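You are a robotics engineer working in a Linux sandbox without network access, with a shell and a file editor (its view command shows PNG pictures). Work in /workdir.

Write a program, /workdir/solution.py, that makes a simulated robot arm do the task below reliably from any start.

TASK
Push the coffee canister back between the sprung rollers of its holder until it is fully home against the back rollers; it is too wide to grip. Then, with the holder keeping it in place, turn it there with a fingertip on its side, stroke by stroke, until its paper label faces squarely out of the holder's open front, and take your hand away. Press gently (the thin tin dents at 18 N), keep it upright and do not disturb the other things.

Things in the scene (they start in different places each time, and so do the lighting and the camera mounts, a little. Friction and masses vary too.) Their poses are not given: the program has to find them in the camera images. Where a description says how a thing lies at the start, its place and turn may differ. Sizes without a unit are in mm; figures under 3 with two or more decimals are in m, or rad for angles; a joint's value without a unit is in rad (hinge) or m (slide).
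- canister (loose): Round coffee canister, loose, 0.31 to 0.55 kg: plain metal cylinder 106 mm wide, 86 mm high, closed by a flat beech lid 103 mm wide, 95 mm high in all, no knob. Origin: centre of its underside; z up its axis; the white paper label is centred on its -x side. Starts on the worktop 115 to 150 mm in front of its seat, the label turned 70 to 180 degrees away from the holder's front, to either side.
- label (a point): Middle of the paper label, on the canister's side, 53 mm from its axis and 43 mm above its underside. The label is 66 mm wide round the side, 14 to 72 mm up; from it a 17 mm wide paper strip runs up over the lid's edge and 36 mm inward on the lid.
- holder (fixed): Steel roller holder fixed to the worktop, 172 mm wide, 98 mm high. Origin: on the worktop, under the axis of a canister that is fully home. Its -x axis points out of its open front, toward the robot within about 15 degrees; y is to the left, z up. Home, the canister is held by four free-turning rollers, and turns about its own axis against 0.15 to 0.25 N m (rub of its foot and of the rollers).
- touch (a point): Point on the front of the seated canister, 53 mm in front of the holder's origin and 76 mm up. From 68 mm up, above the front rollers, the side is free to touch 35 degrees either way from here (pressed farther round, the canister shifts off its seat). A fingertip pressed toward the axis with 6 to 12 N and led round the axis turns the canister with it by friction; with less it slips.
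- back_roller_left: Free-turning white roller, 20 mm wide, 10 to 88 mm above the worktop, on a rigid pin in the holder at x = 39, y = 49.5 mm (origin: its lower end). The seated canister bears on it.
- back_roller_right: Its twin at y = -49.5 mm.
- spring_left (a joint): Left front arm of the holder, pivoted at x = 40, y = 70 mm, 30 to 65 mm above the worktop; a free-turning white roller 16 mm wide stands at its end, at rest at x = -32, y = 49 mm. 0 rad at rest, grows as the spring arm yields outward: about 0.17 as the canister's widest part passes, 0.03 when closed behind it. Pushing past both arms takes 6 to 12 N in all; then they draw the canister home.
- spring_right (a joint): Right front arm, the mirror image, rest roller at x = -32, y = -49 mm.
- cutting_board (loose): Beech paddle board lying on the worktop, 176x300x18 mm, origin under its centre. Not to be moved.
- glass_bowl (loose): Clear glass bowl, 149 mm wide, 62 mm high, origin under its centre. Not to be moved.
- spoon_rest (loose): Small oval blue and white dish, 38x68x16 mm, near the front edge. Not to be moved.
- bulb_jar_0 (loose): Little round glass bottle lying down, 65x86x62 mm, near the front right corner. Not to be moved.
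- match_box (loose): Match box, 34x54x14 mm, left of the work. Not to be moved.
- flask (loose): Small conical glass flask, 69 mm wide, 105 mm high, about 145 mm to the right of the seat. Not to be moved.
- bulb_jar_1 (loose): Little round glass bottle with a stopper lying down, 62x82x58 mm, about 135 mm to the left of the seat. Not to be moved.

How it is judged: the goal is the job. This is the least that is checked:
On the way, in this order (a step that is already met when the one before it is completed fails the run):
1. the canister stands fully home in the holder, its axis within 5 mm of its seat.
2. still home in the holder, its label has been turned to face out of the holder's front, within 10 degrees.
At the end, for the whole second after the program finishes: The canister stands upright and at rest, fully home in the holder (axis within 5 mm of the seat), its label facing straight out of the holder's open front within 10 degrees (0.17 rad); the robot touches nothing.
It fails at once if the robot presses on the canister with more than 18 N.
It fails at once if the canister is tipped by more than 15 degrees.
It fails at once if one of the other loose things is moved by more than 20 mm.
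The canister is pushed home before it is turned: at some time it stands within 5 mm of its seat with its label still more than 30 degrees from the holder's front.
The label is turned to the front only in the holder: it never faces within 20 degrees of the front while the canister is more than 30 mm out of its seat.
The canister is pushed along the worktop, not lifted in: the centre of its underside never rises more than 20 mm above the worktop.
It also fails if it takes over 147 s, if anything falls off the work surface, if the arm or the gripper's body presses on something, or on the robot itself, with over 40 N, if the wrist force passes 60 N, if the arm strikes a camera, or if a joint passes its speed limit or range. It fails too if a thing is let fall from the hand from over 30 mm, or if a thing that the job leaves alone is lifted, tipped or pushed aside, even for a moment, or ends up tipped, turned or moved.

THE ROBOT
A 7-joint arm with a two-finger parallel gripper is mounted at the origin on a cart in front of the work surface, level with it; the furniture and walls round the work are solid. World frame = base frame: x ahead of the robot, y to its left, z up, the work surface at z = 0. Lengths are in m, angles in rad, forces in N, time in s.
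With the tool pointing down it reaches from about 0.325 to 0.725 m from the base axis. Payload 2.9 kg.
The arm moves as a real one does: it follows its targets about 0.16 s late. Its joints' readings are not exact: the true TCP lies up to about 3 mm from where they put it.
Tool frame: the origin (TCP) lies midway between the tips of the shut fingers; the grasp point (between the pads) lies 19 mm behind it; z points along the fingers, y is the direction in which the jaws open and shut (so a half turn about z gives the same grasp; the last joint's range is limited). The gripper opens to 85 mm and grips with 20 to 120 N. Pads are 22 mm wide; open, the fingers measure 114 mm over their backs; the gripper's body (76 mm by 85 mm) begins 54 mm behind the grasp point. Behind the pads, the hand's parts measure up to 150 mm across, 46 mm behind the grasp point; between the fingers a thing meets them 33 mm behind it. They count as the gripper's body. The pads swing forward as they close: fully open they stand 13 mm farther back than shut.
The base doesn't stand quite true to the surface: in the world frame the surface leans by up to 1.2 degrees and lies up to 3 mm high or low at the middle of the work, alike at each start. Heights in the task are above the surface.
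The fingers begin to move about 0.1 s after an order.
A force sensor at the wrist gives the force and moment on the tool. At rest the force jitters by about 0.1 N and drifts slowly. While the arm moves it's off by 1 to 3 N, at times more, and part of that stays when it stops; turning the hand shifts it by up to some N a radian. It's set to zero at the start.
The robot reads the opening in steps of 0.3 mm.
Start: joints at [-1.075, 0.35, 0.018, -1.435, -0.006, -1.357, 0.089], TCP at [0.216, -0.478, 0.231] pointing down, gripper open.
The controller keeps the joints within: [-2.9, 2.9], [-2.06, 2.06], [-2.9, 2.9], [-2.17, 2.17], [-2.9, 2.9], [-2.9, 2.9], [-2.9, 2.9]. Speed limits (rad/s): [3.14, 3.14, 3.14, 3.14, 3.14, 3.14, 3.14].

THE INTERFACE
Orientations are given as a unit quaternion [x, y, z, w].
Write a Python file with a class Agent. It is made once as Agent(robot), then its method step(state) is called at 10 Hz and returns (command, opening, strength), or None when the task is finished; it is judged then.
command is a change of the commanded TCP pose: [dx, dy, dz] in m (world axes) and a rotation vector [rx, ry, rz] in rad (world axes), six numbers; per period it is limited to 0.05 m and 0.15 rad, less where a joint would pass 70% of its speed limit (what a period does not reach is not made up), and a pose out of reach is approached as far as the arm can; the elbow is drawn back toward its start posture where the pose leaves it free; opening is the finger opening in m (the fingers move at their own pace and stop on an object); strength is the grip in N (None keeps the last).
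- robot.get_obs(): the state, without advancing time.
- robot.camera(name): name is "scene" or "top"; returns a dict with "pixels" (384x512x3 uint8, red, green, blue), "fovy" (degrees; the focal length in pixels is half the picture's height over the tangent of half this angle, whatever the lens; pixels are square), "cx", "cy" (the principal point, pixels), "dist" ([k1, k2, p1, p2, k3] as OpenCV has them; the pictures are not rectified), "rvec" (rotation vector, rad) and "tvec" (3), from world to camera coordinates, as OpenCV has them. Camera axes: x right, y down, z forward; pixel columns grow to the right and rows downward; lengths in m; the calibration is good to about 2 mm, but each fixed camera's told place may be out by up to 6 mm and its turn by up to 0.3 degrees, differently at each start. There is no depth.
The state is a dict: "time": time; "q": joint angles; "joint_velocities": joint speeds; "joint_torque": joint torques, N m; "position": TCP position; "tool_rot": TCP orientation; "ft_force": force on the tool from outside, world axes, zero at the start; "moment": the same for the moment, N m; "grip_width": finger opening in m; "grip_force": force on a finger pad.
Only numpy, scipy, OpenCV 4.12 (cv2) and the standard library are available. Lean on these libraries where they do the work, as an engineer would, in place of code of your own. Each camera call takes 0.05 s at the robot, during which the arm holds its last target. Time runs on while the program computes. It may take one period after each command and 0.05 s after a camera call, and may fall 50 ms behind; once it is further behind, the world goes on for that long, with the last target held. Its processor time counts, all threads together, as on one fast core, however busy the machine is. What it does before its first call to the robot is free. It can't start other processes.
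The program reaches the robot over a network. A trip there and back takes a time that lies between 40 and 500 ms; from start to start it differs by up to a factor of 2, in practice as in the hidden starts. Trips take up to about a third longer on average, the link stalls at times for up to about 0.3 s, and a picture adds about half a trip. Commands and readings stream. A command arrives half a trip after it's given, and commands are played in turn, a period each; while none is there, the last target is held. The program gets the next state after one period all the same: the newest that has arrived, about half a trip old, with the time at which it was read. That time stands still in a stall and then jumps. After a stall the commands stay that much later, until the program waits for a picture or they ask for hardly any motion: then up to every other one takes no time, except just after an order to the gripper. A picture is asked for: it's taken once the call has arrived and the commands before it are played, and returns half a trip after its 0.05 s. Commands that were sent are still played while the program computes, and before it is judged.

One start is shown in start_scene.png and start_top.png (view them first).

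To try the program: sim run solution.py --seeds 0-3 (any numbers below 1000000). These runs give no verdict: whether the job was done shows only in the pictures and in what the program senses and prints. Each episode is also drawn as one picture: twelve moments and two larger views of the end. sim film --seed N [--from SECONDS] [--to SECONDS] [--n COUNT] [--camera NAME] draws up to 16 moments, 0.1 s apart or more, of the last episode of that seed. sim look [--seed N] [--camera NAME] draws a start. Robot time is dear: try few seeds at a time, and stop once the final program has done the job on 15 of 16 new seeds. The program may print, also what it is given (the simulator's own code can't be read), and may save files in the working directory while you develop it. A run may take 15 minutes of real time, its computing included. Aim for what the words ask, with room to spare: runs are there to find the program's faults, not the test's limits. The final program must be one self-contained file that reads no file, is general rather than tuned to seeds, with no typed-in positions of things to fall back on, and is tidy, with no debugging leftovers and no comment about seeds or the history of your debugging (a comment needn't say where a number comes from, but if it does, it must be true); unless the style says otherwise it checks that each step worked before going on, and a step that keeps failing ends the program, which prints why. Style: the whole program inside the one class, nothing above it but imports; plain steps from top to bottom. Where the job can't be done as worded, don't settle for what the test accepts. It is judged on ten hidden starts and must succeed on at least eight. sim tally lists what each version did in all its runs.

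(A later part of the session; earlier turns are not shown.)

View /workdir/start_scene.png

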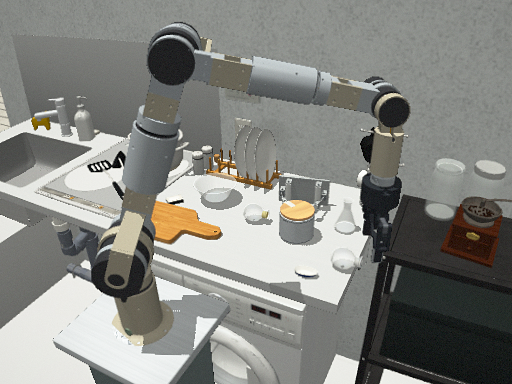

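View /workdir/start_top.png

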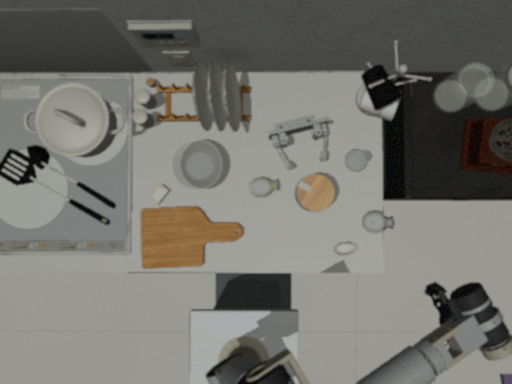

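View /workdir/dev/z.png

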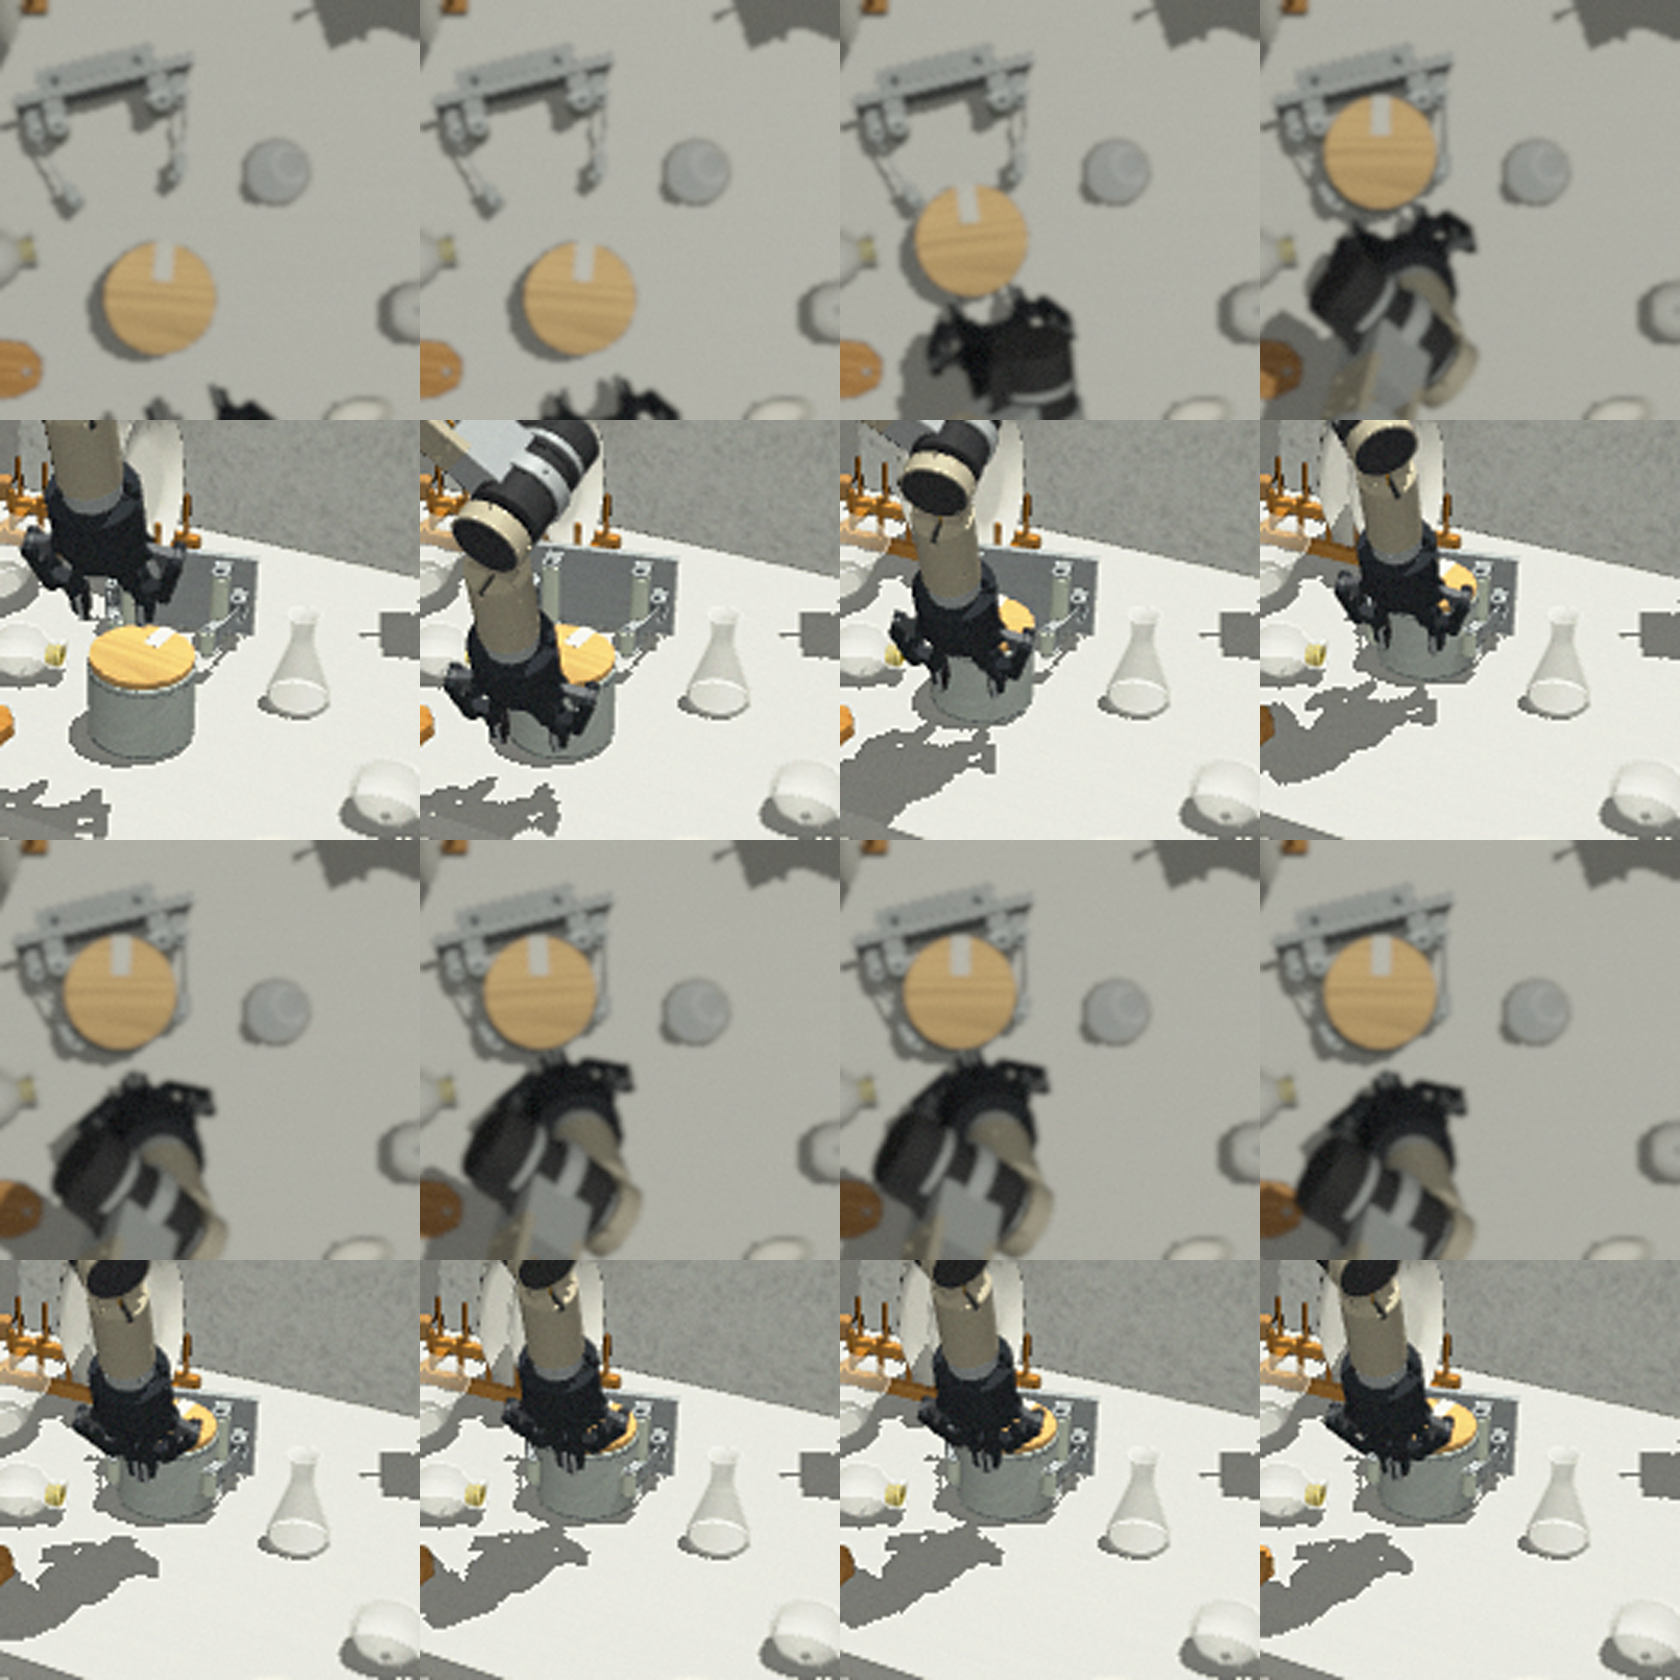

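```bash
cd /workdir; cp dev/e.pkl dev/e1.pkl; cat > dev/kin.py <<'E'
import pickle,numpy as np,itertools
from scipy.spatial.transform import Rotation as Rot
from scipy.optimize import least_squares
np.set_printoptions(suppress=True,linewidth=200)
log,pics=pickle.load(open('dev/e1.pkl','rb'))
Q=np.array([l[3]['q'] for l in log]);Pp=np.array([l[3]['position'] for l in log]);Rr=Rot.from_quat([l[3]['tool_rot'] for l in log])
best=[]
for sg in itertools.product((1,-1),repeat=6):
    ax=np.array([[0,0,1],[0,sg[0],0],[0,0,sg[1]],[0,sg[2],0],[0,0,sg[3]],[0,sg[4],0],[0,0,sg[5]]],float)
    R=Rot.identity(len(Q))
    for j in range(7):R=R*Rot.from_rotvec(Q[:,j:j+1]*ax[j])
    d=R.inv()*Rr;best.append(((d*d.mean().inv()).magnitude().max(),sg,d.mean().as_rotvec(),ax))
best.sort(key=lambda b:b[0]);print([b[:3] for b in best[:3]]);ax=best[0][3]
R=Rot.identity(len(Q));Rs=[R.as_matrix()]
for j in range(7):R=R*Rot.from_rotvec(Q[:,j:j+1]*ax[j]);Rs.append(R.as_matrix())
A=np.concatenate([Rs[0][:,:,2:],Rs[2][:,:,[0,2]],Rs[3][:,:,[0]],Rs[4][:,:,[0,2]],Rs[6][:,:,2:]],2).reshape(-1,7)
x,*_=np.linalg.lstsq(A,Pp.ravel(),rcond=None);print(x,np.abs(A@x-Pp.ravel()).max())
for i in list(range(244,272,3))+list(range(352,425,2)):
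    st=log[i][3];print(i,(st['q']*1e3).round(1),st['joint_torque'].round(2),st['ft_force'].round(1),st['moment'].round(2))
E
python3 dev/kin.py
```

View /workdir/pics/film_17_1.png

```text
[(np.float64(5.919681792498284e-16), (1, 1, -1, 1, -1, 1), array([0.        , 0.        , 3.14156751])), (np.float64(0.8689771664594589), (-1, 1, 1, 1, 1, 1), array([-1.29104639, -0.00850634,  2.86401593])), (np.float64(1.0373436046336246), (1, 1, 1, -1, -1, -1), array([-2.63062676,  0.51227266,  0.93432143]))]
[ 0.17509998  0.0503153   0.40258178 -0.01610807  0.05419838  0.4068075   0.16752641] 0.05370070046874631
244 [   48.6   410.4  -329.2 -1969.7   740.7  -475.2 -1066.4] [ -2.   -32.44   0.46   4.69  -1.32   1.42   0.1 ] [-0.1  0.3  1. ] [-0.05  0.28  0.01]
247 [   40.6   408.4  -317.5 -1970.1   730.6  -471.8 -1056.9] [ -2.02 -32.48   0.48   4.66  -1.33   1.44   0.12] [0.2 0.4 1. ] [-0.06  0.29  0.01]
250 [   33.5   406.7  -306.9 -1970.5   721.3  -468.8 -1048.1] [ -2.   -32.48   0.56   4.7   -1.34   1.45   0.11] [0.2 0.1 0.9] [-0.06  0.27  0.01]
253 [   26.2   405.1  -296.4 -1971.    712.   -466.3 -1039.3] [ -1.89 -32.52   0.76   5.11  -1.28   1.64   0.09] [-1.   0.1  1.2] [-0.07  0.44  0.01]
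256 [   19.2   403.6  -286.5 -1971.6   701.8  -464.  -1030.5] [ -1.64 -32.3    1.23   5.95  -1.16   2.07   0.03] [-3.4  0.3  2.4] [-0.09  0.73 -0.02]
259 [   12.3   402.4  -277.1 -1971.8   690.7  -460.9 -1021.9] [ -0.97 -32.39   2.09   6.54  -0.98   2.19   0.02] [-5.6 -0.8  3. ] [-0.28  1.02 -0.13]
262 [    5.4   401.2  -268.7 -1971.9   682.   -458.6 -1013.4] [ -0.57 -32.53   2.66   6.45  -0.88   2.21  -0.02] [-6.3 -1.5  3.1] [-0.39  1.16 -0.2 ]
265 [   -0.9   400.3  -261.4 -1971.9   673.8  -456.2 -1005.4] [ -0.59 -32.9    2.65   6.25  -0.85   2.25  -0.01] [-6.3 -1.6  2.6] [-0.4   1.21 -0.19]
268 [   -7.4   398.1  -252.8 -1973.9   666.5  -453.6  -999.1] [ -0.65 -32.54   2.61   6.93  -0.91   2.19  -0.03] [-6.3 -1.6  3. ] [-0.39  1.14 -0.21]
271 [  -13.7   395.9  -244.6 -1975.8   659.8  -451.2  -993.5] [ -0.68 -32.55   2.64   6.91  -0.93   2.23   0.02] [-6.1 -1.5  2.7] [-0.36  1.14 -0.19]
352 [  -32.4   318.2  -214.3 -1991.2   552.5  -488.5  -891. ] [ -2.03 -11.48   1.21  14.42  -1.42   1.58   0.1 ] [-0.2  0.6  1. ] [-0.05  0.29  0.  ]
354 [  -34.1   318.5  -211.4 -1990.5   550.3  -488.   -888.4] [ -2.04 -11.55   1.22  14.42  -1.42   1.57   0.11] [-0.1  0.4  1.1] [-0.06  0.28  0.01]
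356 [  -35.9   318.8  -208.6 -1989.7   548.   -487.6  -885.7] [ -2.02 -11.55   1.22  14.42  -1.42   1.6    0.11] [-0.1  0.4  1.3] [-0.07  0.3   0.01]
358 [  -37.6   319.1  -205.7 -1989.1   545.6  -487.2  -883. ] [ -2.03 -11.54   1.22  14.44  -1.44   1.62   0.07] [-0.1  0.4  1.3] [-0.07  0.3   0.01]
360 [  -39.5   319.4  -203.1 -1988.6   543.2  -487.1  -880.2] [ -1.82 -11.46   1.47  14.86  -1.35   1.79   0.09] [-1.1  0.2  1.9] [-0.09  0.44  0.  ]
362 [  -41.3   319.6  -200.5 -1988.2   540.7  -487.2  -877.6] [ -1.58 -11.16   1.89  15.44  -1.22   2.09   0.08] [-3.3  0.   3.2] [-0.1   0.63  0.02]
364 [  -43.    319.8  -197.4 -1987.7   535.4  -487.3  -874.8] [ -1.55 -10.7    2.12  16.12  -1.17   2.59   0.09] [-5.8  0.2  5.1] [-0.02  0.88  0.07]
366 [  -44.7   320.   -194.6 -1987.3   530.   -487.5  -872.1] [ -1.6  -10.18   2.24  16.46  -1.18   2.76   0.12] [-7.5  0.9  6.7] [0.08 1.03 0.15]
368 [  -46.5   319.9  -192.  -1987.1   526.6  -487.7  -869.5] [-1.47 -9.69  2.54 16.9  -1.09  2.94  0.12] [-9.6  0.8  8.8] [0.13 1.18 0.19]
370 [  -48.4   320.   -189.9 -1986.8   524.2  -487.8  -879.5] [-1.51 -9.75  2.62 17.13 -1.11  3.15  0.12] [-10.5   1.1   9.6] [0.16 1.29 0.25]
372 [  -50.5   320.   -187.7 -1986.8   522.2  -487.9  -877.7] [ -1.56 -11.19   2.63  16.58  -1.12   3.38   0.12] [-10.9   1.3  10.6] [0.22 1.26 0.25]
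374 [  -52.9   319.9  -185.6 -1986.7   520.3  -487.8  -875.9] [ -1.59 -12.88   2.63  15.8   -1.15   3.64   0.1 ] [-11.    1.3  11.4] [0.27 1.19 0.27]
376 [  -55.    319.9  -184.4 -1986.7   518.5  -486.9  -874.5] [ -1.56 -14.3    2.66  15.09  -1.16   3.46   0.12] [-10.9   1.3  11.2] [0.24 1.16 0.25]
378 [  -57.2   319.9  -182.9 -1986.7   516.7  -486.2  -872.9] [ -1.58 -15.81   2.65  14.4   -1.12   3.41   0.11] [-10.8   1.3  11.4] [0.25 1.13 0.24]
380 [  -59.2   319.9  -181.7 -1986.7   515.   -485.4  -871.6] [ -1.58 -17.14   2.65  13.75  -1.14   3.31   0.1 ] [-10.4   1.2  11. ] [0.21 1.09 0.24]
382 [  -64.4   319.9  -176.7 -1986.7   510.6  -484.6  -868. ] [ -1.4  -20.11   2.97  12.23  -1.09   3.45   0.11] [-10.8   0.8  11.2] [0.2  1.21 0.23]
384 [  -64.4   319.9  -176.7 -1986.7   510.7  -484.6  -868. ] [ -1.91 -20.46   3.45  12.1   -1.19   3.49   0.15] [-10.8   0.7  11.2] [0.18 1.2  0.21]
386 [  -65.5   319.8  -175.2 -1986.8   509.1  -484.6  -866.4] [ -1.23 -22.2    3.35  11.15  -1.03   3.73   0.13] [-11.9   0.5  12.7] [0.18 1.25 0.23]
388 [  -66.    319.8  -174.  -1986.8   506.9  -484.1  -864. ] [ -0.97 -24.45   3.91   9.71  -0.93   3.89   0.12] [-14.1   0.3  14.3] [0.18 1.45 0.24]
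390 [  -66.1   319.4  -173.1 -1987.    504.4  -483.7  -860.6] [  0.17 -25.65   4.47   7.85  -0.81   4.22   0.14] [-15.1  -0.3  13.4] [0.06 1.75 0.18]
392 [  -66.1   318.6  -171.9 -1988.3   502.4  -481.6  -856.9] [  1.93 -26.06   4.5    7.96  -0.81   3.91   0.11] [-14.1  -0.9  12.3] [-0.04  1.66  0.14]
394 [  -66.1   317.6  -170.6 -1990.    500.2  -479.   -852.8] [  4.29 -26.57   4.39   7.69  -0.81   3.59   0.08] [-12.5  -1.2  10.8] [-0.12  1.53  0.08]
396 [  -65.4   316.5  -169.7 -1991.7   497.9  -476.3  -835.4] [  4.89 -27.04   4.55   7.51  -0.79   3.3    0.08] [-11.6  -2.1  10. ] [-0.25  1.44 -0.02]
398 [  -64.    315.6  -169.4 -1993.4   495.6  -473.6  -831.7] [  5.52 -27.59   5.1    7.36  -0.65   2.89   0.06] [-10.8  -3.1   8.4] [-0.48  1.4  -0.13]
400 [  -62.8   314.7  -169.  -1994.9   493.4  -471.3  -827.8] [  6.01 -27.96   5.48   7.24  -0.61   2.62   0.05] [-10.3  -3.8   7.6] [-0.64  1.34 -0.24]
402 [  -61.6   313.9  -168.2 -1996.2   492.   -470.1  -824.8] [  5.93 -27.88   5.4    7.23  -0.58   2.62   0.05] [-10.1  -3.9   7.6] [-0.64  1.32 -0.21]
404 [  -61.    313.2  -167.2 -1997.2   490.7  -469.3  -822.7] [  5.83 -27.85   5.34   7.24  -0.65   2.66   0.07] [-9.9 -3.8  7.6] [-0.62  1.33 -0.22]
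406 [  -61.    312.9  -166.4 -1997.7   489.9  -469.1  -821.7] [  5.04 -27.79   5.42   7.27  -0.62   2.7    0.07] [-10.1  -3.8   8.1] [-0.63  1.35 -0.23]
408 [  -61.1   312.5  -165.4 -1998.    489.   -469.   -821. ] [  3.94 -27.62   5.56   7.36  -0.61   2.79   0.08] [-10.7  -3.8   8.3] [-0.64  1.39 -0.22]
410 [  -61.1   312.1  -164.5 -1998.3   488.3  -469.1  -820.4] [  2.95 -27.49   5.66   7.45  -0.6    2.85   0.07] [-11.1  -4.    8.5] [-0.63  1.44 -0.21]
412 [  -61.1   311.4  -161.9 -1999.2   486.3  -469.2  -818.8] [  0.84 -27.07   5.93   7.64  -0.57   3.08   0.05] [-12.   -4.    9.8] [-0.62  1.55 -0.19]
414 [  -61.1   311.4  -162.  -1999.3   486.4  -469.2  -818.8] [  0.76 -27.19   5.89   7.61  -0.57   3.08   0.07] [-12.   -3.8   9.8] [-0.62  1.55 -0.2 ]
416 [  -64.3   304.9  -156.7 -2007.5   487.3  -463.3  -826.8] [ -0.8  -31.53   2.35   4.42   1.28   1.33  -0.12] [ 0.4 -1.5  1.5] [-0.17  0.27 -0.06]
418 [  -67.4   281.9  -149.  -2036.8   507.4  -463.   -849.1] [ -2.07 -27.71  -0.96   5.62   1.04   1.86  -0.11] [-0.2  0.2  1.2] [-0.05  0.29  0.02]
420 [  -78.9   273.2  -148.9 -2047.3   511.2  -461.7  -856.7] [ -1.97 -29.32  -3.35   5.12   1.08   1.49  -0.11] [ 0.3 -0.2  0.7] [-0.08  0.29 -0.02]
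422 [  -76.9   271.5  -150.4 -2049.3   511.7  -461.7  -857.8] [ -2.41 -28.45  -3.77   5.24   1.08   1.36  -0.11] [0.1 0.4 1.2] [-0.05  0.29  0.01]
424 [  -80.1   271.3  -151.8 -2049.8   511.7  -461.8  -857.8] [ -1.33 -28.71  -3.51   5.25   1.14   1.24  -0.09] [-0.2 -0.2  1.4] [-0.06  0.28  0.01]
```

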